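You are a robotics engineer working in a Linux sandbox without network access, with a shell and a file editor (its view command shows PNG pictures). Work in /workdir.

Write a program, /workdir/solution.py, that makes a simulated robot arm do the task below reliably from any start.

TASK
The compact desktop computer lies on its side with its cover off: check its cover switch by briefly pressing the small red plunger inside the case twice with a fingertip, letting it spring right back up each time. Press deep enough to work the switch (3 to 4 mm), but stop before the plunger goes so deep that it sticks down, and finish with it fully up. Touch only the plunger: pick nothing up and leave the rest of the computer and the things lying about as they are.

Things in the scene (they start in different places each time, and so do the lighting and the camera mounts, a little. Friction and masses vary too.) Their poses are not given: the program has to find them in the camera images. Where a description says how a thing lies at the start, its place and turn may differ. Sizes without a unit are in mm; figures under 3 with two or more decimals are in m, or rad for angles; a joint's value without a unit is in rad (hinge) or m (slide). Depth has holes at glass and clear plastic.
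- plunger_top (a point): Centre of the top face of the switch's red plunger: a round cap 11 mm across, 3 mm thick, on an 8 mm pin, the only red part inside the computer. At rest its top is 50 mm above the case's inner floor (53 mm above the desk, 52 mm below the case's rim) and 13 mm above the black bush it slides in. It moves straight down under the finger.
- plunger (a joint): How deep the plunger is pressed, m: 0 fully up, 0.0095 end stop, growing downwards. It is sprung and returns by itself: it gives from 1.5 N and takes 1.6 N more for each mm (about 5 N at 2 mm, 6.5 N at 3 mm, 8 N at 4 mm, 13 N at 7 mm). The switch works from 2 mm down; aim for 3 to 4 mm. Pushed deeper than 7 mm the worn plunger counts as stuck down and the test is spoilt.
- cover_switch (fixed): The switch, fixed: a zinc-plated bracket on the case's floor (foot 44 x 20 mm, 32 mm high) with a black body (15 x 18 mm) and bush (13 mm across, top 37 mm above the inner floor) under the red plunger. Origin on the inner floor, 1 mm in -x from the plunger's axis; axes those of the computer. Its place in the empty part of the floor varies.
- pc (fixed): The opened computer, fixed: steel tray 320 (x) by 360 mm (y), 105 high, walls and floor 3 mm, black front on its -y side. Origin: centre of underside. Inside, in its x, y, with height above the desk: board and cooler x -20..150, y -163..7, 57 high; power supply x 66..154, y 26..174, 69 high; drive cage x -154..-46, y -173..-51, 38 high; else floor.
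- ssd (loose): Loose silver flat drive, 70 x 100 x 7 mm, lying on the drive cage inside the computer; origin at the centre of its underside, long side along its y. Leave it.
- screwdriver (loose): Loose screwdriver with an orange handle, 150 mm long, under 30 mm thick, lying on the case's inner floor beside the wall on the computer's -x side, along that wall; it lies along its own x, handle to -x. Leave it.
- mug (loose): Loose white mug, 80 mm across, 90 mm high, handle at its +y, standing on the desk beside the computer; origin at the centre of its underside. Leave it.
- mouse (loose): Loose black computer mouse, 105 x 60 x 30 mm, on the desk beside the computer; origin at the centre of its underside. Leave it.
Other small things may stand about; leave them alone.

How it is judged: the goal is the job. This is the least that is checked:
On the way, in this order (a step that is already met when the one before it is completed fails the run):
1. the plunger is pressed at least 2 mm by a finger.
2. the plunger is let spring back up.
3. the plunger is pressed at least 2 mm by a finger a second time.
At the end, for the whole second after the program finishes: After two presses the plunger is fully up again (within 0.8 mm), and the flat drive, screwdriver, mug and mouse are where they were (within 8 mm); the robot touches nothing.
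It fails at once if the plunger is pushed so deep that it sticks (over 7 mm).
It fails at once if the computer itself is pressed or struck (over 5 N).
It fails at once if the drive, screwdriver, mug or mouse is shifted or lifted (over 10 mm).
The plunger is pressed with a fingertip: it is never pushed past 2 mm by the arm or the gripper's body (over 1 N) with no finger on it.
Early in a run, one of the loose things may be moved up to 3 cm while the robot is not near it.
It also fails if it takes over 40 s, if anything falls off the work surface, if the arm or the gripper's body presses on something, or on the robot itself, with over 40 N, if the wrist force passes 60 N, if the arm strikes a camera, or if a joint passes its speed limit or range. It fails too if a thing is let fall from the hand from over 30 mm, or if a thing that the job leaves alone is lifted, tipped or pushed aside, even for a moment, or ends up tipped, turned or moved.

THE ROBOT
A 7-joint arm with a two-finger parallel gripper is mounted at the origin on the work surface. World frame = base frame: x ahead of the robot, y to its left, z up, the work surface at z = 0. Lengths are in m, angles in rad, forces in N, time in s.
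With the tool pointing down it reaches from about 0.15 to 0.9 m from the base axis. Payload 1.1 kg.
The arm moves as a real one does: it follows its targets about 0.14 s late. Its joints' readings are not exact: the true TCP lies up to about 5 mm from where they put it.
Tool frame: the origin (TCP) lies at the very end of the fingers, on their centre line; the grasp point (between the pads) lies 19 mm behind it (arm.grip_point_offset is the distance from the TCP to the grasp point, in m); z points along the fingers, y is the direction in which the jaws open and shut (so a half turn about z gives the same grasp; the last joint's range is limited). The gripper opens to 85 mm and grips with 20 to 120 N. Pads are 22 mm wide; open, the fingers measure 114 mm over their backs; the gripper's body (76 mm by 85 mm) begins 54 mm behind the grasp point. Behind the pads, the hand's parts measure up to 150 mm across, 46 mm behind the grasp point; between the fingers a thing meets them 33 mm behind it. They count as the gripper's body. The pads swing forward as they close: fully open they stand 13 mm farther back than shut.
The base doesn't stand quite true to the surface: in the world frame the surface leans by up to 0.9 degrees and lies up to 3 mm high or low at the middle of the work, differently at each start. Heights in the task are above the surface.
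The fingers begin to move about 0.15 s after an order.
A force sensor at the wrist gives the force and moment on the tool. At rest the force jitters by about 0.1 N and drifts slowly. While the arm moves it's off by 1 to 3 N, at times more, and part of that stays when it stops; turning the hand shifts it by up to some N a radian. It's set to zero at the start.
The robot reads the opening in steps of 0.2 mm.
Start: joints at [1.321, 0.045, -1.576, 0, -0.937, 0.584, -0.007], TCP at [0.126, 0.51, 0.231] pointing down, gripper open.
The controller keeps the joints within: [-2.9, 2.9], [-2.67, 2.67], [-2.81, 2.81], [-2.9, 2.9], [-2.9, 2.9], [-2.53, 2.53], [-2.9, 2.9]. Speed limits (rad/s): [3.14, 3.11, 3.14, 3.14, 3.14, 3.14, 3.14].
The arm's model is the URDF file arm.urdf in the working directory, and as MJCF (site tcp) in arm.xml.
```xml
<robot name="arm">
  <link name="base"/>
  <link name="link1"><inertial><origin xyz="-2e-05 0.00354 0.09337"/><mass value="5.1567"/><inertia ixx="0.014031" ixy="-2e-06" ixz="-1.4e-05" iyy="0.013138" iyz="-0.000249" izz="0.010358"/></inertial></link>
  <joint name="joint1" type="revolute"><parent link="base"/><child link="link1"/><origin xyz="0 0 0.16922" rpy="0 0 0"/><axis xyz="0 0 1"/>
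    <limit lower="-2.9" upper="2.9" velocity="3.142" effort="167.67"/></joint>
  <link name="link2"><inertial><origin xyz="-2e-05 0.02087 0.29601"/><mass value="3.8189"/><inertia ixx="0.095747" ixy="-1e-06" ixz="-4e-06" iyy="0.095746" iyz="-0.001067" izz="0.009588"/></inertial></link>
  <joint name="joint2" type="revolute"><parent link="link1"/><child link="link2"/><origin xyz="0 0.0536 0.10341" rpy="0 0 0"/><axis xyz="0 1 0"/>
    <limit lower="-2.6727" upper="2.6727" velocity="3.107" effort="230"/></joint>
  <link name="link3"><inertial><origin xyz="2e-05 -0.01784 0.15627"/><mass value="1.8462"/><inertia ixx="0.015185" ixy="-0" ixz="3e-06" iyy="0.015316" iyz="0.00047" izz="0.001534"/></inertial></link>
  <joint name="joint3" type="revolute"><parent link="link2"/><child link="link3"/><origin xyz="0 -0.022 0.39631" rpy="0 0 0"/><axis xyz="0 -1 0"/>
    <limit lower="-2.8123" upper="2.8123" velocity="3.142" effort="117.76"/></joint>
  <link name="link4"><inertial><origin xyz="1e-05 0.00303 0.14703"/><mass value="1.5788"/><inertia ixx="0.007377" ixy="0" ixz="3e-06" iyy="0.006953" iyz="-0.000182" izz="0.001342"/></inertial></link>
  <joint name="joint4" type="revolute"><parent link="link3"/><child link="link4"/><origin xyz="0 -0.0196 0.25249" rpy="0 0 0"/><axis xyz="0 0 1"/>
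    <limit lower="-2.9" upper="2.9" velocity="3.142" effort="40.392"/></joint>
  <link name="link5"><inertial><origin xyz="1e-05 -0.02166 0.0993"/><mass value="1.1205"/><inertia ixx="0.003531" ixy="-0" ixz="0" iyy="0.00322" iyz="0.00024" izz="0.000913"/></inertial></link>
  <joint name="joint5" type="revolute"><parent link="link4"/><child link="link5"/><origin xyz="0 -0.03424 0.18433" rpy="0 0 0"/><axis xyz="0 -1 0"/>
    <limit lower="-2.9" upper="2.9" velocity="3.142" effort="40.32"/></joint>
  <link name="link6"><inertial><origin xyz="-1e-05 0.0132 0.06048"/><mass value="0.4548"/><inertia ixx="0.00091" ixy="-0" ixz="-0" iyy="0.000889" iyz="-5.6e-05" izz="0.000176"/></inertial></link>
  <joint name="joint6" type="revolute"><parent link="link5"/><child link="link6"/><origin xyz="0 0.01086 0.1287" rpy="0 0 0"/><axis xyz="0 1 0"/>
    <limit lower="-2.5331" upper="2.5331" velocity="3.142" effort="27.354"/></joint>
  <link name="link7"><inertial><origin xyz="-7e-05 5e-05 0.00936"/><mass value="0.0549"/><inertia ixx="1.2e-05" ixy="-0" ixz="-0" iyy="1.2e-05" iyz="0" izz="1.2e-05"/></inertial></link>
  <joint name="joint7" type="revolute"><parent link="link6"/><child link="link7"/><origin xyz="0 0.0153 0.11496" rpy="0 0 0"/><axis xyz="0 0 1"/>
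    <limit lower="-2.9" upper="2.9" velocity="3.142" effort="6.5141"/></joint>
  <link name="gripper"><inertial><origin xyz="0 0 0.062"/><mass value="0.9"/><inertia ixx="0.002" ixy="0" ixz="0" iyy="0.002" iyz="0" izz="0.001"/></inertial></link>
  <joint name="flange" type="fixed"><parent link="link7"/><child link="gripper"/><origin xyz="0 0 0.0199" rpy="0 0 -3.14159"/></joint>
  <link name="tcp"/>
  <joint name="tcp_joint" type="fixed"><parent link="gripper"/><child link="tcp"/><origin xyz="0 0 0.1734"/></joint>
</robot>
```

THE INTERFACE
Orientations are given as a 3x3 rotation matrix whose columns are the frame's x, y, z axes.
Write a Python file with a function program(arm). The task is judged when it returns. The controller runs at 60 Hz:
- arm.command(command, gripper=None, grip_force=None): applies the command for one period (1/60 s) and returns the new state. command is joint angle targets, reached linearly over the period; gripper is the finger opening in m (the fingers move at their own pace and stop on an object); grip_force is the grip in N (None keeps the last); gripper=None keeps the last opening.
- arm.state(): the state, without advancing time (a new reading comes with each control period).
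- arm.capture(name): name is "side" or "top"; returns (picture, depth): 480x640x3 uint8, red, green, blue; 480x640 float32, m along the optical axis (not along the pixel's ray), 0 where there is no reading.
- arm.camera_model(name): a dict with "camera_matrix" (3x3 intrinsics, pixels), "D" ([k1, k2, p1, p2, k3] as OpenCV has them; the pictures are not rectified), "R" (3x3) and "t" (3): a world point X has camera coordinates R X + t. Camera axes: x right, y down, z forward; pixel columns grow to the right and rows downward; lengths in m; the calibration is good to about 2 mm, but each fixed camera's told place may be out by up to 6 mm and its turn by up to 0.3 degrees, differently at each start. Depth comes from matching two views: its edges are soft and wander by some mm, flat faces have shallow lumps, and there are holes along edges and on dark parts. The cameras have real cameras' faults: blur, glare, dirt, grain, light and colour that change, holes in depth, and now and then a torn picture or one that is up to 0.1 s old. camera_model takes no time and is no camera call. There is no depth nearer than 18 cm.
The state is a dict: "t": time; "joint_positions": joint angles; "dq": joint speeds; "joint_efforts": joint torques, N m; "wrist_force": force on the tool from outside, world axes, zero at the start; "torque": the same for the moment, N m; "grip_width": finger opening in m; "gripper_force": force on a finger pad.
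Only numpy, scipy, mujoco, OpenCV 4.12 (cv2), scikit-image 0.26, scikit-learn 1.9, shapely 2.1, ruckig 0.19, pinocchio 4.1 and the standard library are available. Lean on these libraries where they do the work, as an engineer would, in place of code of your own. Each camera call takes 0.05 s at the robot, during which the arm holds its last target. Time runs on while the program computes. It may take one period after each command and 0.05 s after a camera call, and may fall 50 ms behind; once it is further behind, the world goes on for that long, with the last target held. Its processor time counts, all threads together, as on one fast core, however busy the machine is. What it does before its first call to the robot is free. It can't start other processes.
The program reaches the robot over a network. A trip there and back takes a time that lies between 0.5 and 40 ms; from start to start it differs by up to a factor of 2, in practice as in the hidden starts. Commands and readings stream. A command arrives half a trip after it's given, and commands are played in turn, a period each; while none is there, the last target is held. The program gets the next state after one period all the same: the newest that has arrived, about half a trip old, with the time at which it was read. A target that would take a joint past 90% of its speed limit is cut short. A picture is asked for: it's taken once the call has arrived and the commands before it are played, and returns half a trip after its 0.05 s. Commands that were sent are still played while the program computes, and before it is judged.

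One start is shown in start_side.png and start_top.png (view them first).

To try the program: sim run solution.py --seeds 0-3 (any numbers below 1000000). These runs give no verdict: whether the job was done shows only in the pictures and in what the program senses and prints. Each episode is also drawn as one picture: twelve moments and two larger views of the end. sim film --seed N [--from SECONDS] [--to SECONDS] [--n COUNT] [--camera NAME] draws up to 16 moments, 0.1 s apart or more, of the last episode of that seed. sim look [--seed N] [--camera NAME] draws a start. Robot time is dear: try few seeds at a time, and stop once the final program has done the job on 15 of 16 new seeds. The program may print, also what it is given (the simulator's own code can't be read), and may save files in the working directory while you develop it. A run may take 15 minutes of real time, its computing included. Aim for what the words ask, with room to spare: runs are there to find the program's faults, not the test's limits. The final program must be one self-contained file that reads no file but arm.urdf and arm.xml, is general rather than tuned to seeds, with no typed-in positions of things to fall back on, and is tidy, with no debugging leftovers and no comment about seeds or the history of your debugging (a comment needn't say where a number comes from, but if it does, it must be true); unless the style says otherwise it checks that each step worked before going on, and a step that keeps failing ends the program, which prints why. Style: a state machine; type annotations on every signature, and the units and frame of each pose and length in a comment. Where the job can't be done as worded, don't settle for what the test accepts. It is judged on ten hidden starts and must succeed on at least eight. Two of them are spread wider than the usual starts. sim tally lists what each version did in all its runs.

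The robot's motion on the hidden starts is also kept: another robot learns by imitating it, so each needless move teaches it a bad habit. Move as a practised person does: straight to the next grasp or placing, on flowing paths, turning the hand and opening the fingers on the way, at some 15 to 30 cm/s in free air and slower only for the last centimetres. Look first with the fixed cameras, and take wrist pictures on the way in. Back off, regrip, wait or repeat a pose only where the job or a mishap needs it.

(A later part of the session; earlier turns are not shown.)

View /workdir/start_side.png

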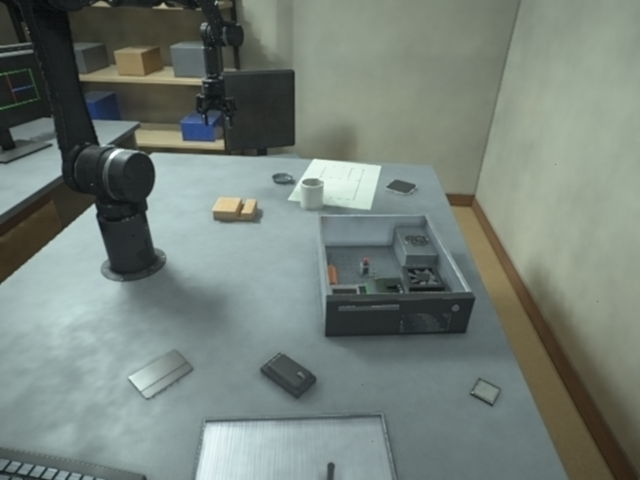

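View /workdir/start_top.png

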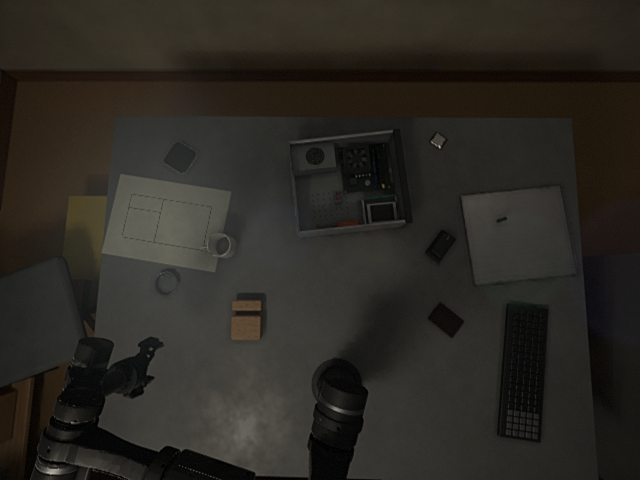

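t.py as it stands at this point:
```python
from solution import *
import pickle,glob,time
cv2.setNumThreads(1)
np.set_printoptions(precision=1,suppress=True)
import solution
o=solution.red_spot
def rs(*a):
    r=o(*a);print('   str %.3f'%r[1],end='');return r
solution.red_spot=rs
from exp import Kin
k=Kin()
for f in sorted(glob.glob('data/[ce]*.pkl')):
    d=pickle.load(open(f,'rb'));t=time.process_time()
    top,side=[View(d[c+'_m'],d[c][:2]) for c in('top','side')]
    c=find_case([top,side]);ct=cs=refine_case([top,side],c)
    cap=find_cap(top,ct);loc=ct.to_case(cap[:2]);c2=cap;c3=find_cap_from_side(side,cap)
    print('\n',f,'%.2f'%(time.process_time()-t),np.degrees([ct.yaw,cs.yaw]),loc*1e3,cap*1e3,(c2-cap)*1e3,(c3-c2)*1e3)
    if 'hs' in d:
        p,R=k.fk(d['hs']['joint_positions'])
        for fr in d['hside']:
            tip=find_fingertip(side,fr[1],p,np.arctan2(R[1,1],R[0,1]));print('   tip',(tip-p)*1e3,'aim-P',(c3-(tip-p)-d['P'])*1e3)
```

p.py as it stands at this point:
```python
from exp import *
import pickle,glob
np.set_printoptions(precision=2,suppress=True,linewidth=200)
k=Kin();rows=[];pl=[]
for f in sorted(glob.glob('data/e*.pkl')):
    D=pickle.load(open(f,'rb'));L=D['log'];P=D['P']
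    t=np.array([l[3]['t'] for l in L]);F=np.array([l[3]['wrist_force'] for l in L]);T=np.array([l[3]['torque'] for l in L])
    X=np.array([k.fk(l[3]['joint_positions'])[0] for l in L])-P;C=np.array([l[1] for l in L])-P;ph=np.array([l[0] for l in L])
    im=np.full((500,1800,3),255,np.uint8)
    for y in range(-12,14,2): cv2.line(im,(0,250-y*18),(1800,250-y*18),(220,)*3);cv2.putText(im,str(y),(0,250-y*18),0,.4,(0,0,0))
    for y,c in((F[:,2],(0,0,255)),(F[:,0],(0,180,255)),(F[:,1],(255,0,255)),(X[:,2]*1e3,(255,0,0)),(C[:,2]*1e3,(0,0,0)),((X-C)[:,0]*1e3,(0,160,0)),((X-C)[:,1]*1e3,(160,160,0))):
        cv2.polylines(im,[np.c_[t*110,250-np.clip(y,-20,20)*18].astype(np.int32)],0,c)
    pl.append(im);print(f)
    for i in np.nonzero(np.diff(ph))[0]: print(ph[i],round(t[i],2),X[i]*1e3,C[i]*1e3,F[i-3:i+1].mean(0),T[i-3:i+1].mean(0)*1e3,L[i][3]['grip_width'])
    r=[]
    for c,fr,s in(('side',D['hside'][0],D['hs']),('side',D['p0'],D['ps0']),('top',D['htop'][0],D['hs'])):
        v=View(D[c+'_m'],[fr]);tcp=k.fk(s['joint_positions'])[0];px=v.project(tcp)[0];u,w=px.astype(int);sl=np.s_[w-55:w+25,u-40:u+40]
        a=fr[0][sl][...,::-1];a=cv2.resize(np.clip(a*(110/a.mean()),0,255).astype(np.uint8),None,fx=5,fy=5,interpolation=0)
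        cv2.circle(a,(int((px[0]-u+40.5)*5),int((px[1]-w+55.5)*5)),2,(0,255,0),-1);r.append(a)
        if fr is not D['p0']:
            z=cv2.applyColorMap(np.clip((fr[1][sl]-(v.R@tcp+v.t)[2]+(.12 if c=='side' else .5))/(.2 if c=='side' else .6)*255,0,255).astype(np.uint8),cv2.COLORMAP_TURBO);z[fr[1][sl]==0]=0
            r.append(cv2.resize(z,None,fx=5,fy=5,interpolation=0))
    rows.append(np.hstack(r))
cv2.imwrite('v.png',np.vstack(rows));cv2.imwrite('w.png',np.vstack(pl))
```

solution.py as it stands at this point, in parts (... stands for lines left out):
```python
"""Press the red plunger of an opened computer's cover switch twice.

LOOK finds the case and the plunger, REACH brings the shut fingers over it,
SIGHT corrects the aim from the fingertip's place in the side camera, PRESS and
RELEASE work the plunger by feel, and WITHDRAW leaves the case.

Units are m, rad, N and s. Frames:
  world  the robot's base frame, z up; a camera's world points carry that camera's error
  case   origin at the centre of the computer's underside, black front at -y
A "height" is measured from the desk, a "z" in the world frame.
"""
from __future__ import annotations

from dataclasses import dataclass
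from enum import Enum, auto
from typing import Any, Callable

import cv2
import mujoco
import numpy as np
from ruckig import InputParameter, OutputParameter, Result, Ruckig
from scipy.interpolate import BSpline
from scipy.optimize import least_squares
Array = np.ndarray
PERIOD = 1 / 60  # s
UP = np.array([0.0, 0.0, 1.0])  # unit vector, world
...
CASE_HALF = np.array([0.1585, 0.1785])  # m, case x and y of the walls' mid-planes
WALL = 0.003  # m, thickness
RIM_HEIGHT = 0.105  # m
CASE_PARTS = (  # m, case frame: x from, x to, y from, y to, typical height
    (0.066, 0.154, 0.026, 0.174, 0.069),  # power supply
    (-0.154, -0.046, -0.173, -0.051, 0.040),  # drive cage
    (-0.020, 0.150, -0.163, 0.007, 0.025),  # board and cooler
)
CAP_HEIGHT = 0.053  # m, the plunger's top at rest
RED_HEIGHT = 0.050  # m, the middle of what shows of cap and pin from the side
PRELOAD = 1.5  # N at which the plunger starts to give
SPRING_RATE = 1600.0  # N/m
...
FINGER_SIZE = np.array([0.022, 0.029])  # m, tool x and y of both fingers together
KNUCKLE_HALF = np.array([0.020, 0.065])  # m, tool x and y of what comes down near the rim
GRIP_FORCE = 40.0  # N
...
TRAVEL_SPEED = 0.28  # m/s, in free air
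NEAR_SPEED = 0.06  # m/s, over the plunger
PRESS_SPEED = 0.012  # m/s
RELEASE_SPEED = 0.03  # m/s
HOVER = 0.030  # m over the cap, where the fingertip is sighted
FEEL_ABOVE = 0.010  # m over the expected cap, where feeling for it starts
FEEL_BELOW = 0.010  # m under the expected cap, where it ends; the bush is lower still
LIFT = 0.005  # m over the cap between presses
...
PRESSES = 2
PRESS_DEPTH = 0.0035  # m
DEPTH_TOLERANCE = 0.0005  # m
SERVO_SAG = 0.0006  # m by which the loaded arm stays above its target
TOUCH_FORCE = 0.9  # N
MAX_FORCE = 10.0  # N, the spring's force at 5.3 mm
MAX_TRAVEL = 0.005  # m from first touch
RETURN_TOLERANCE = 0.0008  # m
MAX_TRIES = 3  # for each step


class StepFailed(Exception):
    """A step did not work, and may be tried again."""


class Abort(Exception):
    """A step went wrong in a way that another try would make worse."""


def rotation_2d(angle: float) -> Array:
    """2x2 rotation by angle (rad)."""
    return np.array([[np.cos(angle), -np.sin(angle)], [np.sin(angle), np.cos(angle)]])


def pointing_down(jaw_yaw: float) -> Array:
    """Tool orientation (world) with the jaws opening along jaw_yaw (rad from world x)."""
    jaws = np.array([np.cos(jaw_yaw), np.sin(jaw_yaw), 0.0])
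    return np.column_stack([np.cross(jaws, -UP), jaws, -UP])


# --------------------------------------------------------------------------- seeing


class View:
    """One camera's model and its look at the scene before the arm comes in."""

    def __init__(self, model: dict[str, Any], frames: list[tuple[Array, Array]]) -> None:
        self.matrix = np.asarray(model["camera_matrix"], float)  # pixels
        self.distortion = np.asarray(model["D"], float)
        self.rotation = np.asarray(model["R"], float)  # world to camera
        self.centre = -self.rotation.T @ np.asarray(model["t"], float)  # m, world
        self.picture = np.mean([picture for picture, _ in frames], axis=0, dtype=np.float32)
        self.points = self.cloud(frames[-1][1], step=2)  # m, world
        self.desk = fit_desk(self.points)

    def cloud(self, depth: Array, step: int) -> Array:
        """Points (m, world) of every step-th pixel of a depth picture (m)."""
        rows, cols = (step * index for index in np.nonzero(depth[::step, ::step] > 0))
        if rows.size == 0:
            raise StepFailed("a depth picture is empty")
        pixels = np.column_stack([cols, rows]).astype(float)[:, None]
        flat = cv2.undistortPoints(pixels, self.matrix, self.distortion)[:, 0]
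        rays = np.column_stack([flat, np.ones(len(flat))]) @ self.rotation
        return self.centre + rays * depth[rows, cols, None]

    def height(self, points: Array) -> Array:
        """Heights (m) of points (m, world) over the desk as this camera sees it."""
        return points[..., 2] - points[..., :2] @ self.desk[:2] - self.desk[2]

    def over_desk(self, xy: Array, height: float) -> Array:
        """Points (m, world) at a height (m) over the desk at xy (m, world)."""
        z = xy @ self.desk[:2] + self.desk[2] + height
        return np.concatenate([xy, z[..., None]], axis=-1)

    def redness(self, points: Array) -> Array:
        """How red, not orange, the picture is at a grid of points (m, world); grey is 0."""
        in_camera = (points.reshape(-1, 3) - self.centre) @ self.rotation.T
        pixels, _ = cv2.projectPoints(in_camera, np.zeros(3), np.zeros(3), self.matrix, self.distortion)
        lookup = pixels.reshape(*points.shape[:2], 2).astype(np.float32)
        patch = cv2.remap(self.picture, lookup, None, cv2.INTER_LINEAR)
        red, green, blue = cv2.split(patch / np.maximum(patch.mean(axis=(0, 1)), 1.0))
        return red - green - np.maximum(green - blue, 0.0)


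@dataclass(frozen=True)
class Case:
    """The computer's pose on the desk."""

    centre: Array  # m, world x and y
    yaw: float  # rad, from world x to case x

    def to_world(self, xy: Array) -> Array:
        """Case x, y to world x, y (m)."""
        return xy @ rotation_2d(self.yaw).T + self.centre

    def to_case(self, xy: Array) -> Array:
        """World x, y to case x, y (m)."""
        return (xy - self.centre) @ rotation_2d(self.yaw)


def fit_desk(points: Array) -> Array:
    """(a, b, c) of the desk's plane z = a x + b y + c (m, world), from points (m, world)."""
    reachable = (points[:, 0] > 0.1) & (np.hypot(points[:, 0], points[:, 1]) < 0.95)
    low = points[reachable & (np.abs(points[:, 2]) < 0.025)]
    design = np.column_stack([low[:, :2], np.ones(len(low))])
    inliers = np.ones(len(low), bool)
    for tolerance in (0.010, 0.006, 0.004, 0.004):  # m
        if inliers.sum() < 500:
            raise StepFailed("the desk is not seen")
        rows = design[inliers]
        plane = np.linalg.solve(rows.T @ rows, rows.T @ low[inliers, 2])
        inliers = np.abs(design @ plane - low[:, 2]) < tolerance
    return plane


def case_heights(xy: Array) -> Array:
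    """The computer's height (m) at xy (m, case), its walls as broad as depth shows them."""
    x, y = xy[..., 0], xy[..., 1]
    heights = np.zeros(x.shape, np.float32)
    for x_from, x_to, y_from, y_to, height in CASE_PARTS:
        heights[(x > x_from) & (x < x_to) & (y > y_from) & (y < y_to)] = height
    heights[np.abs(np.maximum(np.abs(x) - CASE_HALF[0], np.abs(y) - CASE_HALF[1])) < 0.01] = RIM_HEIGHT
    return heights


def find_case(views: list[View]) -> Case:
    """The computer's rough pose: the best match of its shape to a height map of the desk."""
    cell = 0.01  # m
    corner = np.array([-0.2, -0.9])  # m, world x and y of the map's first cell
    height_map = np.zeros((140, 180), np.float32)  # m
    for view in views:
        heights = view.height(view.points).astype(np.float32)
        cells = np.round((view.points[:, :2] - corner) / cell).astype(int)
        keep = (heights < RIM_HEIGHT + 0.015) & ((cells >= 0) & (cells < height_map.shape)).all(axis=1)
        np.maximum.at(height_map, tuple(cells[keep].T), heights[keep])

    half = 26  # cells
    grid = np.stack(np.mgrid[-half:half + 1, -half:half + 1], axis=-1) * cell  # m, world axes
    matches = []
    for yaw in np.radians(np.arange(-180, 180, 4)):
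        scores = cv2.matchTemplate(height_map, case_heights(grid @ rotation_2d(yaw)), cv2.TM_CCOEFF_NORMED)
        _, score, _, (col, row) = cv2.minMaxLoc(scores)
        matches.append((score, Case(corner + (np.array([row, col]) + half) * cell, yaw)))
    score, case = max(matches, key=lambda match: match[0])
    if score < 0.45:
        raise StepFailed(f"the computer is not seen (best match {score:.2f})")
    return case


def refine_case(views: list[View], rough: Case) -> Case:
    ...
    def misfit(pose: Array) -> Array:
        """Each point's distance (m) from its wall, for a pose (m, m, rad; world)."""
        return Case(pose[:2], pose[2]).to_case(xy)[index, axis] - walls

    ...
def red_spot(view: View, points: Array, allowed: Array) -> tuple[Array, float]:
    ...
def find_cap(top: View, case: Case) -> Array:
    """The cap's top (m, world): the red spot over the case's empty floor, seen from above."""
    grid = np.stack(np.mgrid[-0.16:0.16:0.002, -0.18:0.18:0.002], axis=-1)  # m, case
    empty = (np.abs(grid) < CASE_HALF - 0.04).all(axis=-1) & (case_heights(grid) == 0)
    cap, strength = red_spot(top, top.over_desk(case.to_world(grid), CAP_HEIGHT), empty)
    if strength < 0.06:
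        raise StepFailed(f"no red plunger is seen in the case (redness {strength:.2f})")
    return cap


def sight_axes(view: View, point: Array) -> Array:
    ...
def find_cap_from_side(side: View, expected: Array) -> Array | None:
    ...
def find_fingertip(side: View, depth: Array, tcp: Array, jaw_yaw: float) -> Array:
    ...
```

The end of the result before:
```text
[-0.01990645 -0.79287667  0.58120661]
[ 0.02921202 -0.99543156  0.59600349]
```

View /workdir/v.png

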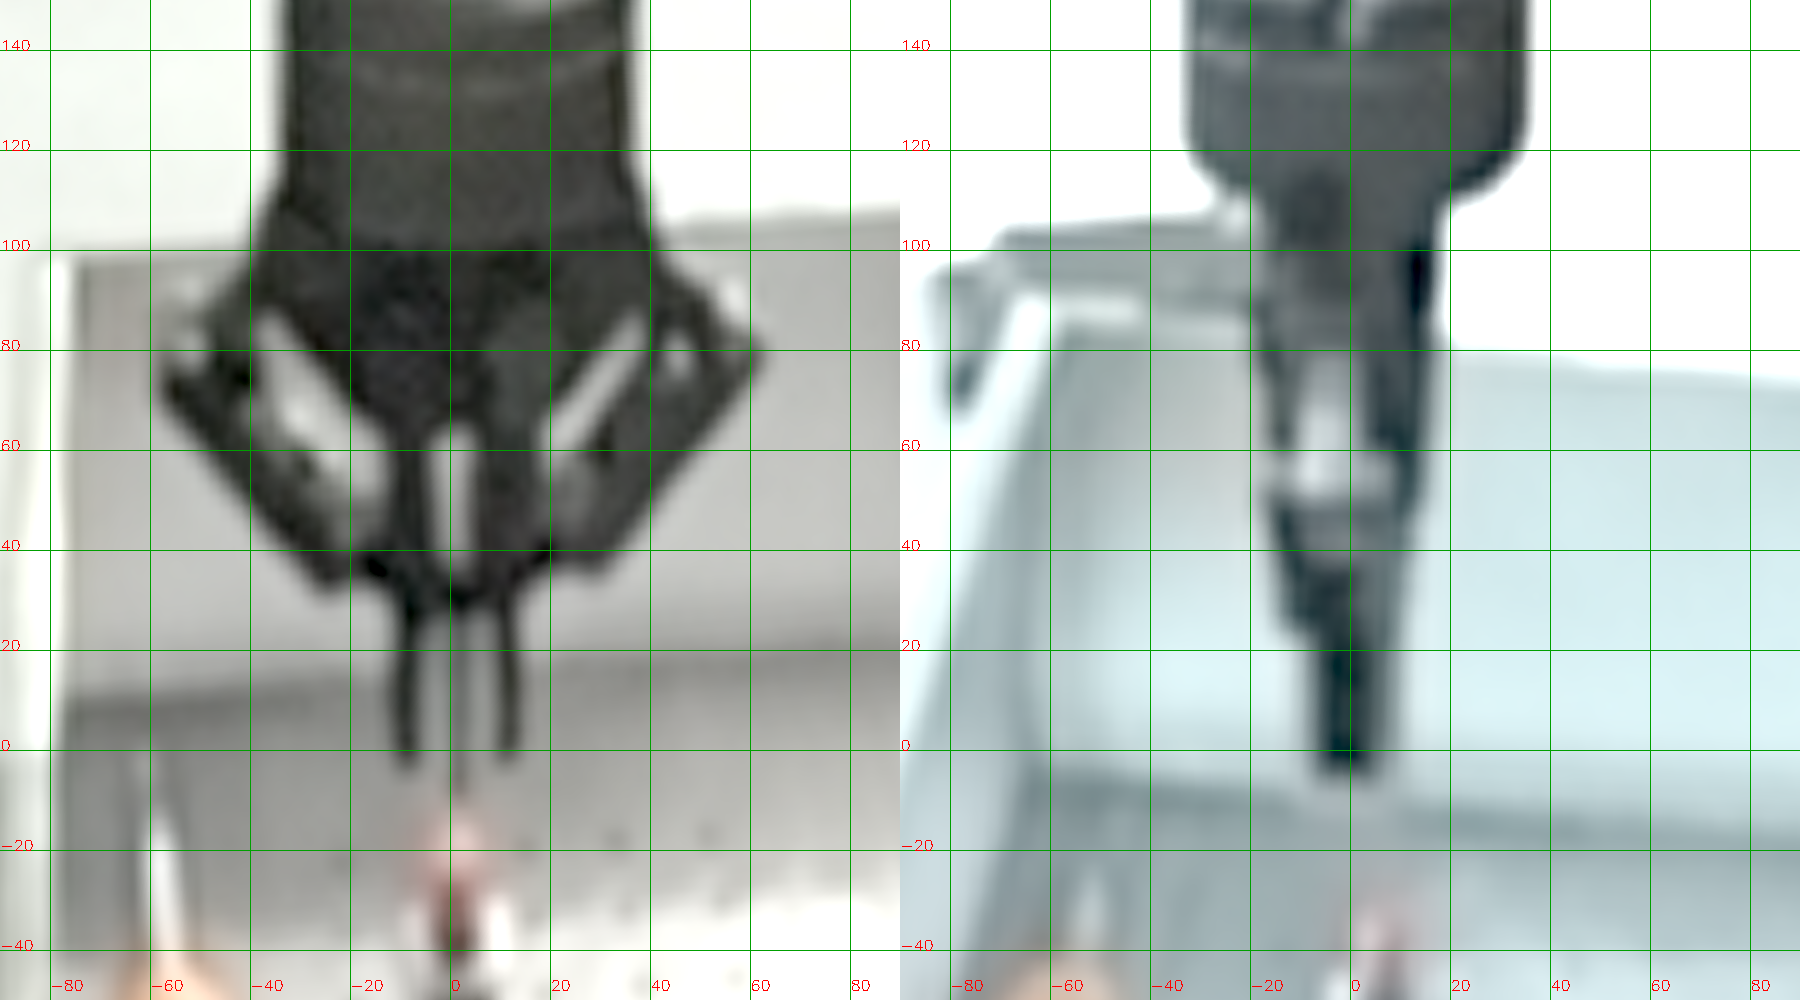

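```bash
cd /workdir; cat > solution.py <<'E'
"""Press the red plunger of an opened computer's cover switch twice.

LOOK finds the case and the plunger, REACH brings the shut fingers over it,
SIGHT corrects the aim from where the side camera sees the hand, PRESS and
RELEASE work the plunger by feel, and WITHDRAW leaves the case.

Units are m, rad, N and s. Frames:
  world  the robot's base frame, z up; a camera's world points carry that camera's error
  case   origin at the centre of the computer's underside, black front at -y
  tool   origin at the fingertips, z along the fingers, y the way the jaws open
A "height" is measured from the desk, a "z" in the world frame.
"""
from __future__ import annotations

from dataclasses import dataclass
from enum import Enum, auto
from typing import Any, Callable

import cv2
import mujoco
import numpy as np
from ruckig import InputParameter, OutputParameter, Result, Ruckig, Trajectory
from scipy.interpolate import BPoly
from scipy.optimize import least_squares

Array = np.ndarray

PERIOD = 1 / 60  # s
UP = np.array([0.0, 0.0, 1.0])  # unit vector, world

# The computer
CASE_HALF = np.array([0.1585, 0.1785])  # m, case x and y of the walls' mid-planes
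RIM_HEIGHT = 0.105  # m
CASE_PARTS = (  # m, case frame: x from, x to, y from, y to, typical height
    (0.066, 0.154, 0.026, 0.174, 0.069),  # power supply
    (-0.154, -0.046, -0.173, -0.051, 0.040),  # drive cage
    (-0.020, 0.150, -0.163, 0.007, 0.025),  # board and cooler
)
CAP_HEIGHT = 0.053  # m, the plunger's top at rest
RED_HEIGHT = 0.050  # m, the middle of what shows of cap and pin from the side
PRELOAD = 1.5  # N at which the plunger starts to give
SPRING_RATE = 1600.0  # N/m

# The shut hand. Its dark parts are prisms, mirrored in tool y:
# half thickness in tool x, and outline as (tool y, distance behind the tip), in m.
HAND_PARTS = (
    (0.008, ((0.0075, 0.0), (0.012, 0.0), (0.013, 0.040), (0.0075, 0.040))),  # finger's back
    (0.010, ((0.0, 0.036), (0.029, 0.040), (0.034, 0.050), (0.005, 0.048))),  # finger's root
    (0.008, ((0.029, 0.040), (0.062, 0.079), (0.054, 0.084), (0.024, 0.050))),  # outer link
    (0.007, ((0.060, 0.080), (0.038, 0.101), (0.032, 0.094), (0.054, 0.076))),  # knuckle
    (0.016, ((0.004, 0.048), (0.013, 0.048), (0.022, 0.090), (0.004, 0.090))),  # inner link
    (0.018, ((0.0, 0.082), (0.020, 0.082), (0.039, 0.105), (0.035, 0.160), (0.0, 0.160))),  # body
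)
KNUCKLE_HALF = np.array([0.020, 0.062])  # m, tool x and y of what comes down near the rim
WALL_CLEARANCE = 0.012  # m wanted between that and the walls
GRIP_FORCE = 40.0  # N

# Motion
TRAVEL_SPEED = 0.28  # m/s, in free air
NEAR_SPEED = 0.05  # m/s, over the plunger
PRESS_SPEED = 0.012  # m/s
RELEASE_SPEED = 0.025  # m/s
ACCELERATION = 0.6  # m/s^2
JERK = 6.0  # m/s^3
HOVER = 0.025  # m over the cap, where the hand is sighted
FEEL_ABOVE = 0.010  # m over the expected cap, where feeling for it starts
FEEL_BELOW = 0.010  # m under the expected cap, where it ends; the bush is lower still
LIFT = 0.005  # m over the cap between presses

# Pressing
PRESSES = 2
PRESS_DEPTH = 0.0035  # m
DEPTH_TOLERANCE = 0.0005  # m
SERVO_SAG = 0.0006  # m by which the loaded arm stays above its target
TOUCH_FORCE = 1.0  # N
MAX_FORCE = 10.0  # N, the spring's force at 5.3 mm
MAX_TRAVEL = 0.005  # m from first touch
RETURN_TOLERANCE = 0.0008  # m
MAX_TRIES = 3  # for each step


class StepFailed(Exception):
    """A step did not work, and may be tried again."""


class Abort(Exception):
    """A step went wrong in a way that another try would not mend."""


def rotation_2d(angle: float) -> Array:
    """2x2 rotation by angle (rad)."""
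    return np.array([[np.cos(angle), -np.sin(angle)], [np.sin(angle), np.cos(angle)]])


def pointing_down(jaw_yaw: float) -> Array:
    """Tool orientation (world) with the jaws opening along jaw_yaw (rad from world x)."""
    jaws = np.array([np.cos(jaw_yaw), np.sin(jaw_yaw), 0.0])
    return np.column_stack([np.cross(jaws, -UP), jaws, -UP])


# --------------------------------------------------------------------------- seeing


class View:
    """One camera's model and its look at the scene before the arm comes in."""

    def __init__(self, model: dict[str, Any], frames: list[tuple[Array, Array]]) -> None:
        self.matrix = np.asarray(model["camera_matrix"], float)  # pixels
        self.distortion = np.asarray(model["D"], float)
        self.rotation = np.asarray(model["R"], float)  # world to camera
        self.centre = -self.rotation.T @ np.asarray(model["t"], float)  # m, world
        self.picture = np.mean([picture for picture, _ in frames], axis=0, dtype=np.float32)
        self.points = self.cloud(frames[-1][1])  # m, world
        self.desk = fit_desk(self.points)

    def cloud(self, depth: Array) -> Array:
        """Points (m, world) of every second row and column of a depth picture (m)."""
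        rows, cols = (2 * index for index in np.nonzero(depth[::2, ::2] > 0))
        if rows.size == 0:
            raise StepFailed("a depth picture is empty")
        pixels = np.column_stack([cols, rows]).astype(float)[:, None]
        flat = cv2.undistortPoints(pixels, self.matrix, self.distortion)[:, 0]
        rays = np.column_stack([flat, np.ones(len(flat))]) @ self.rotation
        return self.centre + rays * depth[rows, cols, None]

    def height(self, points: Array) -> Array:
        """Heights (m) of points (m, world) over the desk as this camera sees it."""
        return points[..., 2] - points[..., :2] @ self.desk[:2] - self.desk[2]

    def over_desk(self, xy: Array, height: float) -> Array:
        """Points (m, world) at a height (m) over the desk at xy (m, world)."""
        z = xy @ self.desk[:2] + self.desk[2] + height
        return np.concatenate([xy, z[..., None]], axis=-1)

    def axes(self, point: Array) -> Array:
        """Rows: unit vectors (world) right of, and above, the line of sight to point (m, world)."""
        ray = (point - self.centre) / np.linalg.norm(point - self.centre)
        right = np.cross(ray, UP) / np.linalg.norm(ray[:2])
        return np.array([right, np.cross(right, ray)])

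    def sample(self, picture: Array, points: Array) -> Array:
        """The colours of one of this camera's pictures at a grid of points (m, world)."""
        in_camera = (points.reshape(-1, 3) - self.centre) @ self.rotation.T
        pixels, _ = cv2.projectPoints(in_camera, np.zeros(3), np.zeros(3), self.matrix, self.distortion)
        lookup = pixels.reshape(*points.shape[:2], 2).astype(np.float32)
        return cv2.remap(picture.astype(np.float32), lookup, None, cv2.INTER_LINEAR)


@dataclass(frozen=True)
class Case:
    """The computer's pose on the desk."""

    centre: Array  # m, world x and y
    yaw: float  # rad, from world x to case x

    def to_world(self, xy: Array) -> Array:
        """Case x, y to world x, y (m)."""
        return xy @ rotation_2d(self.yaw).T + self.centre

    def to_case(self, xy: Array) -> Array:
        """World x, y to case x, y (m)."""
        return (xy - self.centre) @ rotation_2d(self.yaw)


@dataclass(frozen=True)
class Scene:
    """What the fixed cameras found."""

    side: View
    cap_from_top: Array  # m, world, as the top camera sees the cap's top
    red_from_side: Array | None  # m, world, as the side camera sees the red spot; None if hidden
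    jaw_yaw: float  # rad from world x, for the hand in the case


def band_pass(picture: Array, fine: float, coarse: float) -> Array:
    """The picture's detail between two blur widths (pixels)."""
    return cv2.GaussianBlur(picture, (0, 0), fine) - cv2.GaussianBlur(picture, (0, 0), coarse)


def fit_desk(points: Array) -> Array:
    """(a, b, c) of the desk's plane z = a x + b y + c (m, world), from points (m, world)."""
    reachable = (points[:, 0] > 0.1) & (np.hypot(points[:, 0], points[:, 1]) < 0.95)
    low = points[reachable & (np.abs(points[:, 2]) < 0.025)]
    design = np.column_stack([low[:, :2], np.ones(len(low))])
    inliers = np.ones(len(low), bool)
    for tolerance in (0.010, 0.006, 0.004, 0.004):  # m
        if inliers.sum() < 500:
            raise StepFailed("the desk is not seen")
        rows = design[inliers]
        plane = np.linalg.solve(rows.T @ rows, rows.T @ low[inliers, 2])
        inliers = np.abs(design @ plane - low[:, 2]) < tolerance
    return plane


def case_heights(xy: Array) -> Array:
    """The computer's height (m) at xy (m, case), its walls as broad as depth shows them."""
    x, y = xy[..., 0], xy[..., 1]
    heights = np.zeros(x.shape, np.float32)
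    for x_from, x_to, y_from, y_to, height in CASE_PARTS:
        heights[(x > x_from) & (x < x_to) & (y > y_from) & (y < y_to)] = height
    outside = np.maximum(np.abs(x) - CASE_HALF[0], np.abs(y) - CASE_HALF[1])  # m
    heights[np.abs(outside) < 0.01] = RIM_HEIGHT
    return heights


def match_case(xy: Array, heights: Array) -> Case:
    """The computer's rough pose: the best match of its shape to heights (m) at xy (m, world)."""
    cell = 0.01  # m
    corner = np.array([-0.2, -0.9])  # m, world x and y of the map's first cell
    height_map = np.zeros((140, 180), np.float32)  # m
    cells = np.round((xy - corner) / cell).astype(int)
    keep = ((cells >= 0) & (cells < height_map.shape)).all(axis=1)
    np.maximum.at(height_map, tuple(cells[keep].T), heights[keep].astype(np.float32))

    half = 26  # cells
    grid = np.stack(np.mgrid[-half:half + 1, -half:half + 1], axis=-1) * cell  # m, world axes
    matches = []
    for yaw in np.radians(np.arange(-180, 180, 4)):
        scores = cv2.matchTemplate(height_map, case_heights(grid @ rotation_2d(yaw)), cv2.TM_CCOEFF_NORMED)
        _, score, _, (col, row) = cv2.minMaxLoc(scores)
        matches.append((score, Case(corner + (np.array([row, col]) + half) * cell, yaw)))
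    score, case = max(matches, key=lambda match: match[0])
    if score < 0.45:
        raise StepFailed(f"the computer is not seen (best match {score:.2f})")
    return case


def fit_walls(xy: Array, rough: Case) -> Case:
    """The computer's pose, fitted to points (m, world) high on its three steel walls."""
    local = rough.to_case(xy)  # m, case
    outside = np.abs(local) - CASE_HALF  # m, case axes
    keep = (np.abs(outside.max(axis=1)) < 0.025) & (outside.min(axis=1) < -0.02)
    keep &= local[:, 1] > 0.025 - CASE_HALF[1]
    xy, local, axis = xy[keep], local[keep], outside[keep].argmax(axis=1)
    if np.bincount(axis, minlength=2).min() < 10:
        return rough
    index = np.arange(len(xy))
    walls = np.sign(local[index, axis]) * CASE_HALF[axis]  # m, case

    def misfit(pose: Array) -> Array:
        """Each point's distance (m) from its wall, for a pose (m, m, rad; world)."""
        return Case(pose[:2], pose[2]).to_case(xy)[index, axis] - walls

    pose = least_squares(misfit, [*rough.centre, rough.yaw], loss="soft_l1", f_scale=0.004).x
    return Case(pose[:2], pose[2])


def find_case(views: list[View]) -> Case:
    """The computer's pose, from all the cameras' depth."""
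    xy = np.concatenate([view.points[:, :2] for view in views])  # m, world
    heights = np.concatenate([view.height(view.points) for view in views])  # m
    low = heights < RIM_HEIGHT + 0.015
    return fit_walls(xy[low & (heights > 0.078)], match_case(xy[low], heights[low]))


def red_spot(view: View, points: Array, allowed: Array) -> tuple[Array, float]:
    """The place (m, world) and strength of the best small red, not orange, spot on a 2 mm grid (m, world)."""
    patch = view.sample(view.picture, points)
    red, green, blue = cv2.split(patch / np.maximum(patch.mean(axis=(0, 1)), 1.0))
    spots = band_pass(red - green - np.maximum(green - blue, 0.0), 1.5, 5.0)
    peak = np.unravel_index(np.argmax(np.where(allowed, spots, -np.inf)), spots.shape)
    near = np.linalg.norm(points - points[peak], axis=-1) < 0.012
    weights = np.maximum(spots[near] - 0.5 * spots[peak], 1e-9)
    return np.average(points[near], axis=0, weights=weights), float(spots[peak])


def find_cap_from_top(top: View, case: Case) -> Array:
    """The cap's top (m, world): the red spot over the case's empty floor."""
    grid = np.stack(np.mgrid[-0.16:0.16:0.002, -0.18:0.18:0.002], axis=-1)  # m, case
    empty = (np.abs(grid) < CASE_HALF - 0.045).all(axis=-1) & (case_heights(grid) == 0)
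    cap, strength = red_spot(top, top.over_desk(case.to_world(grid), CAP_HEIGHT), empty)
    if strength < 0.06:
        raise StepFailed(f"no red plunger is seen in the case (redness {strength:.2f})")
    return cap


def find_red_from_side(side: View, cap: Array) -> Array | None:
    """The middle of the plunger's red (m, world), near the cap (m, world); None if it is hidden."""
    expected = side.over_desk(cap[:2], RED_HEIGHT)  # m, world
    grid = np.stack(np.mgrid[-0.05:0.05:0.002, -0.05:0.05:0.002], axis=-1)  # m, right and up in the view
    near = np.linalg.norm(grid, axis=-1) < 0.022
    spot, strength = red_spot(side, expected + grid @ side.axes(expected), near)
    if strength < 0.025 or np.linalg.norm(spot - expected) > 0.020:
        return None
    drop = side.height(side.centre)  # m
    return side.centre + (spot - side.centre) * (drop - RED_HEIGHT) / (drop - side.height(spot))


def hand_silhouette(axes: Array, jaw_yaw: float, first: Array, shape: tuple[int, int]) -> Array:
    """The hand (0) on white (1) at 1 mm a pixel.

    Columns and rows run along the view's axes (world); first is pixel 0, 0 (m along them from the TCP).
    """
    picture = np.ones(shape, np.float32)
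    to_view = axes @ pointing_down(jaw_yaw)
    for half, outline in HAND_PARTS:
        for mirror in (-1, 1):
            corners = np.array([(x, mirror * y, -back) for x in (-half, half) for y, back in outline])  # m, tool
            pixels = np.round((corners @ to_view.T - first) * 1000).astype(np.int32)
            cv2.fillConvexPoly(picture, cv2.convexHull(pixels), 0.0)
    return picture


def find_hand(side: View, picture: Array, tcp: Array, jaw_yaw: float) -> Array:
    """How far (m, world, square to the line of sight) the hand is seen from the arm's own tcp (m, world)."""
    axes = side.axes(tcp)
    first, shape, reach = np.array([-0.075, -0.010]), (105, 151), 20  # m along the axes; mm; mm
    rows, cols = np.mgrid[-reach:shape[0] + reach, -reach:shape[1] + reach]
    grid = first + np.stack([cols, rows], axis=-1) / 1000  # m along the axes
    grey = side.sample(picture, tcp + grid @ axes).mean(axis=-1)
    seen = band_pass(np.log(grey + 0.3 * grey.mean() + 1.0), 1.5, 6.0)
    model = band_pass(hand_silhouette(axes, jaw_yaw, first, shape), 2.0, 6.0)
    _, score, _, place = cv2.minMaxLoc(cv2.matchTemplate(seen, model, cv2.TM_CCOEFF_NORMED))
    shift = np.array(place) - reach  # mm along the axes
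    if score < 0.4 or np.abs(shift).max() == reach:
        raise StepFailed(f"the hand is not recognised in the side picture (best match {score:.2f})")
    return shift / 1000 @ axes


def aim_point(scene: Scene, hand_shift: Array | None) -> Array:
    """The TCP reading (m, world) at which the fingertip rests on the cap: a weighted fit of all that is known.

    hand_shift (m, world) is find_hand's result, if any. Hand and plunger seen by one camera
    share its error, so that sighting counts most.
    """
    # Each clue: a direction (world), a point (m, world) that is right along it, and its spread (m).
    clues = [(UP, CAP_HEIGHT * UP, 0.003)]
    clues += [(axis, scene.cap_from_top, 0.005) for axis in np.eye(3)]
    if scene.red_from_side is not None:
        cap = scene.red_from_side + (CAP_HEIGHT - RED_HEIGHT) * UP  # m, world
        clues += [(axis, cap, spread) for axis, spread in zip(np.eye(3), (0.005, 0.007, 0.005))]
        if hand_shift is not None:
            axes = scene.side.axes(cap)
            clues += [(axis, cap - hand_shift, spread) for axis, spread in zip(axes, (0.0012, 0.0025))]
    design = np.array([axis / spread for axis, _, spread in clues])
    values = np.array([axis @ point / spread for axis, point, spread in clues])
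    return np.linalg.lstsq(design, values, rcond=None)[0]


def choose_jaw_yaw(side: View, case: Case, cap: Array, yaw_now: float) -> float:
    """The jaws' yaw (rad, world) over the cap (m, world): facing the side camera as nearly as the walls allow."""
    right = side.axes(cap)[0]
    facing = np.arctan2(right[1], right[0])
    facing += np.pi * np.round((yaw_now - facing) / np.pi)
    room = CASE_HALF - np.abs(case.to_case(cap[:2]))  # m to the nearer walls, case axes

    def merit(turn: float) -> tuple[float, float]:
        """Clearance (m) up to what is wanted, and then the smallness of the turn (rad) from facing."""
        extent = np.abs(rotation_2d(facing + turn - case.yaw)) @ KNUCKLE_HALF[::-1]  # m, case axes
        return min((room - extent).min(), WALL_CLEARANCE), -abs(turn)

    turn = max(np.radians(np.arange(-90, 91, 5)), key=merit)
    if merit(turn)[0] < 0.0:
        raise StepFailed("the hand has no room between the plunger and the walls")
    return facing + turn


# --------------------------------------------------------------------------- moving


class Hand:
    """Streams downward-pointing tool poses to the arm, and keeps a record of what it feels."""

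    def __init__(self, arm: Any) -> None:
        self.arm = arm
        self.model = mujoco.MjModel.from_xml_path("arm.xml")
        self.data = mujoco.MjData(self.model)
        self.site = self.model.site("tcp").id
        self.state = arm.state()
        self.joints = np.array(self.state["joint_positions"], float)  # rad, the last command
        self.target, orientation = self.pose(self.joints)  # m, world, the last command
        self.jaw_yaw = float(np.arctan2(orientation[1, 1], orientation[0, 1]))  # rad, world
        self.tcp = self.target.copy()  # m, world, the last reading
        self.felt: list[tuple[float, float]] = []  # each period's TCP z (m, world) and upward force (N)
        self.generator = Ruckig(3, PERIOD)
        self.motion = InputParameter(3)
        self.motion.max_acceleration = [ACCELERATION] * 3
        self.motion.max_jerk = [JERK] * 3

    def pose(self, joints: Array) -> tuple[Array, Array]:
        """The TCP's position (m, world) and orientation (world) for joint angles (rad)."""
        self.data.qpos[:] = joints
        mujoco.mj_kinematics(self.model, self.data)
        return self.data.site_xpos[self.site].copy(), self.data.site_xmat[self.site].reshape(3, 3).copy()

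    def solve(self, position: Array, orientation: Array) -> Array:
        """The joint angles (rad) nearest the last command for a tool pose (m, world)."""
        joints, jacobian = self.joints.copy(), np.zeros((6, self.model.nv))
        for _ in range(20):
            at, turned = self.pose(joints)
            error = np.concatenate([position - at, cv2.Rodrigues(orientation @ turned.T)[0].ravel()])
            if np.abs(error).max() < 2e-5 and (np.abs(joints) < self.model.jnt_range[:, 1] - 0.03).all():
                return joints
            mujoco.mj_comPos(self.model, self.data)
            mujoco.mj_jacSite(self.model, self.data, jacobian[:3], jacobian[3:], self.site)
            joints += jacobian.T @ np.linalg.solve(jacobian @ jacobian.T + 1e-5 * np.eye(6), error)
        raise Abort("the way to the plunger is out of the arm's reach")

    def command(self, position: Array, jaw_yaw: float) -> None:
        """Command a TCP position (m, world) and jaw yaw (rad, world) for one period, fingers shut."""
        self.joints = self.solve(position, pointing_down(jaw_yaw))
        self.target, self.jaw_yaw = position, jaw_yaw
        self.state = self.arm.command(self.joints, gripper=0.0, grip_force=GRIP_FORCE)
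        self.tcp = self.pose(self.state["joint_positions"])[0]
        self.felt.append((self.tcp[2], self.state["wrist_force"][2]))

    def step_towards(self, goal: Array, speed: float, end_rate: float = 0.0) -> bool:
        """Move one period towards goal (m, world), to pass it at end_rate (m/s, world z); True once there."""
        self.motion.current_position = list(self.target)
        self.motion.target_position = list(goal)
        self.motion.target_velocity = list(end_rate * UP)
        self.motion.max_velocity = [speed] * 3  # m/s
        output = OutputParameter(3)
        self.generator.reset()
        result = self.generator.update(self.motion, output)
        output.pass_to_input(self.motion)
        self.command(np.array(output.new_position), self.jaw_yaw)
        return result == Result.Finished

    def move(self, goal: Array, speed: float, end_rate: float = 0.0) -> None:
        """Move to goal (m, world) at up to speed (m/s), passing it at end_rate (m/s, world z)."""
        while not self.step_towards(goal, speed, end_rate):
            pass

    def sweep(self, controls: Array, jaw_yaw: float) -> None:
        """Follow a Bezier curve (control points in m, world) from rest to rest, turning to jaw_yaw (rad, world)."""
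        curve = BPoly(controls[:, None], [0.0, 1.0])
        shares = np.linspace(0.0, 1.0, 1000)
        lengths = np.append(0.0, np.cumsum(np.linalg.norm(np.diff(curve(shares), axis=0), axis=1)))  # m
        request, timing = InputParameter(1), Trajectory(1)
        request.target_position = [lengths[-1]]
        request.max_velocity, request.max_acceleration, request.max_jerk = [TRAVEL_SPEED], [ACCELERATION], [JERK / 2]
        Ruckig(1).calculate(request, timing)
        start_yaw = self.jaw_yaw
        for time in np.arange(PERIOD, timing.duration + PERIOD, PERIOD):
            length = timing.at_time(min(time, timing.duration))[0][0]  # m
            turned = 0.5 - 0.5 * np.cos(np.pi * min(length / (0.8 * lengths[-1]), 1.0))
            self.command(curve(np.interp(length, lengths, shares)), start_yaw + turned * (jaw_yaw - start_yaw))

    def settle(self, tolerance: float) -> None:
        """Hold the target until the TCP reads within tolerance (m) of it."""
        for _ in range(round(1.0 / PERIOD)):
            if np.linalg.norm(self.tcp - self.target) < tolerance:
                return
            self.command(self.target, self.jaw_yaw)
        raise Abort("the arm does not reach its target")

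    def recent(self, count: int) -> tuple[Array, Array]:
        """The last count readings of TCP z (m, world) and upward force (N)."""
        z, force = np.array(self.felt[-count:]).T
        return z, force


# --------------------------------------------------------------------------- the job


def spring_depth(load: Array) -> Array:
    """The plunger's depth (m) under a load (N)."""
    return np.maximum(load - PRELOAD, 0.0) / SPRING_RATE


class State(Enum):
    LOOK = auto()
    REACH = auto()
    SIGHT = auto()
    PRESS = auto()
    RELEASE = auto()
    BACK_OFF = auto()
    WITHDRAW = auto()
    DONE = auto()


class SwitchCheck:
    """The state machine: each state's method does and checks its step, and returns the next state."""

    scene: Scene
    aim: Array  # m, world: the TCP reading with the fingertip on the resting cap

    def __init__(self, arm: Any) -> None:
        self.arm = arm
        self.hand = Hand(arm)
        self.over_case = False
        self.presses = 0
        self.zero = 0.0  # N, the upward force read with nothing touched
        self.failures = {state: 0 for state in State}
        self.problem: str | None = None

    def run(self) -> None:
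        """Step through the states; a step that keeps failing ends the job with the hand out of the case."""
        steps: dict[State, Callable[[], State]] = {
            State.LOOK: self.look,
            State.REACH: self.reach,
            State.SIGHT: self.sight,
            State.PRESS: self.press,
            State.RELEASE: self.release,
            State.BACK_OFF: self.back_off,
            State.WITHDRAW: self.withdraw,
        }
        state = State.LOOK
        while state is not State.DONE:
            try:
                state = steps[state]()
            except (StepFailed, Abort) as failure:
                state = self.recover(state, failure)
        print(f"Stopped: {self.problem}" if self.problem else "Done: pressed twice, and the plunger is back up.")

    def recover(self, state: State, failure: Exception) -> State:
        """The state to go on with after a failure."""
        self.failures[state] += 1
        if isinstance(failure, StepFailed) and self.failures[state] < MAX_TRIES:
            print(f"{state.name}: {failure}; trying again.")
            return State.BACK_OFF if state is State.PRESS else state
        self.problem = self.problem or f"{state.name}: {failure}."
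        return State.WITHDRAW if self.over_case and state is not State.WITHDRAW else State.DONE

    def look(self) -> State:
        """Find the computer and the plunger with the fixed cameras."""
        top, side = (
            View(self.arm.camera_model(name), [self.arm.capture(name) for _ in range(2)]) for name in ("top", "side")
        )
        case = find_case([top, side])
        cap = find_cap_from_top(top, case)  # m, world
        jaw_yaw = choose_jaw_yaw(side, case, cap, self.hand.jaw_yaw)  # rad, world
        self.scene = Scene(side, cap, find_red_from_side(side, cap), jaw_yaw)
        self.aim = aim_point(self.scene, None)
        return State.REACH

    def reach(self) -> State:
        """Cross the desk high up and curve down into the case, shutting the fingers on the way."""
        start = self.hand.target  # m, world
        above = np.append(self.aim[:2], max(start[2], RIM_HEIGHT + 0.12))  # m, world
        controls = np.array([start, (start + above) / 2, above, above, self.aim + HOVER * UP])  # m, world
        self.hand.sweep(controls, self.scene.jaw_yaw)
        self.over_case = True
        self.hand.settle(0.001)
        if self.hand.state["grip_width"] > 0.002:
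            raise Abort("the fingers have not shut")
        return State.SIGHT

    def sight(self) -> State:
        """Correct the aim by where the side camera sees the hand, and come down close over the cap."""
        if self.scene.red_from_side is not None:
            picture, _ = self.arm.capture("side")
            try:
                shift = find_hand(self.scene.side, picture, self.hand.tcp, self.hand.jaw_yaw)  # m, world
                self.aim = aim_point(self.scene, shift)
            except StepFailed as failure:
                if self.failures[State.SIGHT] + 1 < MAX_TRIES:
                    raise
                print(f"SIGHT: {failure}; aiming by the two cameras' calibration.")
        self.hand.move(self.aim + FEEL_ABOVE * UP, NEAR_SPEED, -PRESS_SPEED)
        return State.PRESS

    def press(self) -> State:
        """Feel for the cap, and push it down to the working depth."""
        touch_z = self.feel_for_cap()  # m, world
        travel, load = self.push(touch_z)  # m, N
        self.presses += 1
        print(f"Press {self.presses}: {1000 * travel:.1f} mm of travel, {load:.1f} N.")
        return State.RELEASE

    def feel_for_cap(self) -> float:
        """Descend until the force steps up; the TCP z (m, world) at which it did."""
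        lowest = self.aim - FEEL_BELOW * UP  # m, world
        while self.hand.tcp[2] > lowest[2] + SERVO_SAG:
            arrived = self.hand.step_towards(lowest, PRESS_SPEED)
            z, force = self.hand.recent(15)
            self.zero = float(np.median(force[:-4]))
            if z[-1] < self.aim[2] + FEEL_ABOVE and (force[-2:] - self.zero > TOUCH_FORCE).all():
                return float(z[-3:-1].mean())
            if arrived and z[0] - z[-1] < 0.0001:
                break
        raise StepFailed("the fingertip did not meet the plunger")

    def push(self, touch_z: float) -> tuple[float, float]:
        """Push from touch_z (m, world) to the working depth; the travel (m) and load (N) there."""
        rests = []  # m, world: the cap's resting z, as each reading and the spring's law give it
        extra = 0.0  # m, added while the arm sticks short of its goal
        for _ in range(round(1.5 / PERIOD)):
            z, force = self.hand.recent(3)
            load = force - self.zero  # N
            travel = touch_z - z[-1]  # m
            if load.max() < TOUCH_FORCE / 2:
                raise StepFailed("the fingertip lost the plunger")
            if load[-1] > MAX_FORCE or spring_depth(load.min()) > travel + 0.0015:
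                raise Abort("what the fingertip met does not give like the plunger")
            if travel > MAX_TRAVEL:
                raise Abort("the plunger gives too easily")
            rests.append(z[-1] + spring_depth(load[-1]))
            rest_z = (touch_z + float(np.median(rests))) / 2  # m, world
            short = z[-1] - (rest_z - PRESS_DEPTH)  # m
            goal = np.append(self.aim[:2], rest_z - PRESS_DEPTH - SERVO_SAG - extra)  # m, world
            if abs(z[0] - z[-1]) < 0.00008 and self.hand.target[2] < goal[2] + 0.0001:
                if short < DEPTH_TOLERANCE / 2:
                    self.aim[2] = rest_z
                    return travel, float(load.mean())
                extra += PRESS_SPEED * PERIOD / 4
            self.hand.step_towards(goal, PRESS_SPEED)
        raise Abort("the plunger could not be pushed to its working depth")

    def release(self) -> State:
        """Lift off, and check that the plunger followed the fingertip all the way up."""
        last = self.presses == PRESSES
        goal = self.aim + (HOVER if last else LIFT) * UP  # m, world
        start = len(self.hand.felt)
        for _ in range(round(1.5 / PERIOD)):
            self.hand.step_towards(goal, RELEASE_SPEED)
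            if self.hand.tcp[2] > self.aim[2] + LIFT / 2:
                break
        z, force = self.hand.recent(len(self.hand.felt) - start)
        if force[-3:].mean() - self.zero > PRELOAD:
            raise Abort("the fingertip is not free of the plunger")
        parted_z = z[np.argmax(force - self.zero < TOUCH_FORCE)]  # m, world
        if parted_z < self.aim[2] - RETURN_TOLERANCE:
            raise Abort(f"the plunger stayed {1000 * (self.aim[2] - parted_z):.1f} mm down")
        return State.WITHDRAW if last else State.PRESS

    def back_off(self) -> State:
        """After a miss, rise to where the hand can be sighted afresh."""
        self.hand.move(self.aim + HOVER * UP, NEAR_SPEED)
        self.hand.settle(0.001)
        return State.SIGHT

    def withdraw(self) -> State:
        """Rise straight out of the case."""
        self.hand.move(self.aim + (RIM_HEIGHT - CAP_HEIGHT + 0.04) * UP, TRAVEL_SPEED)
        self.hand.settle(0.003)
        return State.DONE


def program(arm: Any) -> None:
    """Check the cover switch."""
    cv2.setNumThreads(1)
    SwitchCheck(arm).run()
E
cat > t.py <<'E'
from solution import *
import pickle,glob,time,sys
cv2.setNumThreads(1)
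np.set_printoptions(precision=1,suppress=True)
import solution
o=solution.red_spot
def rs(*a):
    r=o(*a);print(' str %.3f'%r[1],end='');return r
solution.red_spot=rs
mm=cv2.minMaxLoc;last=[0]
def m2(x): r=mm(x);last[0]=r[1];return r
cv2.minMaxLoc=m2
from exp import Kin
k=Kin();ims=[]
for f in sorted(glob.glob('data/e*.pkl')):
    d=pickle.load(open(f,'rb'))
    top,side=[View(d[c+'_m'],d[c][:2]) for c in('top','side')]
    c=find_case([top,side]);cap=find_cap_from_top(top,c);sc=Scene(side,cap,find_red_from_side(side,cap),choose_jaw_yaw(side,c,cap,-.24))
    print('\n',f,cap*1e3,sc.jaw_yaw,(aim_point(sc,None)-d['P'])*1e3)
    p,R=k.fk(d['hs']['joint_positions']);y=np.arctan2(R[1,1],R[0,1])
    for fr in d['hside']:
        t=time.process_time()
        try: sh=find_hand(side,fr[0],p,y)
        except StepFailed as e: print(e);sh=np.zeros(3)
        print('  ',last[0],side.axes(p)@sh*1e3,(aim_point(sc,sh)-d['P'])*1e3,time.process_time()-t)
    ax=side.axes(p);first=np.array([-.075,-.05]);r,cc=np.mgrid[:160,:151];g=first+np.stack([cc,r],-1)/1e3
    a=side.sample(fr[0],p+sh+g@ax);a=cv2.resize((255*np.clip(a/170,0,1)**.6).astype(np.uint8)[...,::-1],None,fx=4,fy=4)
    M=cv2.resize(hand_silhouette(ax,y,first,(160,151)),None,fx=4,fy=4)<.5
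    cv2.drawContours(a,cv2.findContours(M.astype(np.uint8),cv2.RETR_LIST,1)[0],-1,(0,255,0));ims.append(a[::-1])
cv2.imwrite('v.png',np.hstack(ims))
E
python t.py
```

View /workdir/v.png

```text
 str 0.457 str 0.030
 data/e0ee88a.pkl [646.2 -45.6  56.9] -0.0938686657409033 [-1.   0.3 -3.7]
the hand is not recognised in the side picture (best match 0.37)
   0.3651541769504547 [0. 0.] [-1.7 -0.8 -4.2] 0.007327167999999995
the hand is not recognised in the side picture (best match 0.36)
   0.3577803075313568 [0. 0.] [-1.7 -0.8 -4.2] 0.007302608000000044
 str 0.271 str 0.186
 data/eab956e.pkl [548.6  77.6  50.9] 0.029082854297362456 [ 3.8 -4.2  1.1]
   0.6256067752838135 [-1.  2.] [ 7.8 -8.7 -1.2] 0.00708049799999988
   0.6278160214424133 [-1.  2.] [ 7.8 -8.7 -1.2] 0.006974107999999868
 str 0.485 str 0.136
 data/ec11f91.pkl [ 559.1 -118.5   46.3] -0.0248098178882042 [0.4 1.3 4.1]
   0.7483261227607727 [1. 1.] [-0.1 -0.2  3.5] 0.007007337999999974
   0.7425873875617981 [1. 1.] [-0.1 -0.2  3.5] 0.006761918000000033
```

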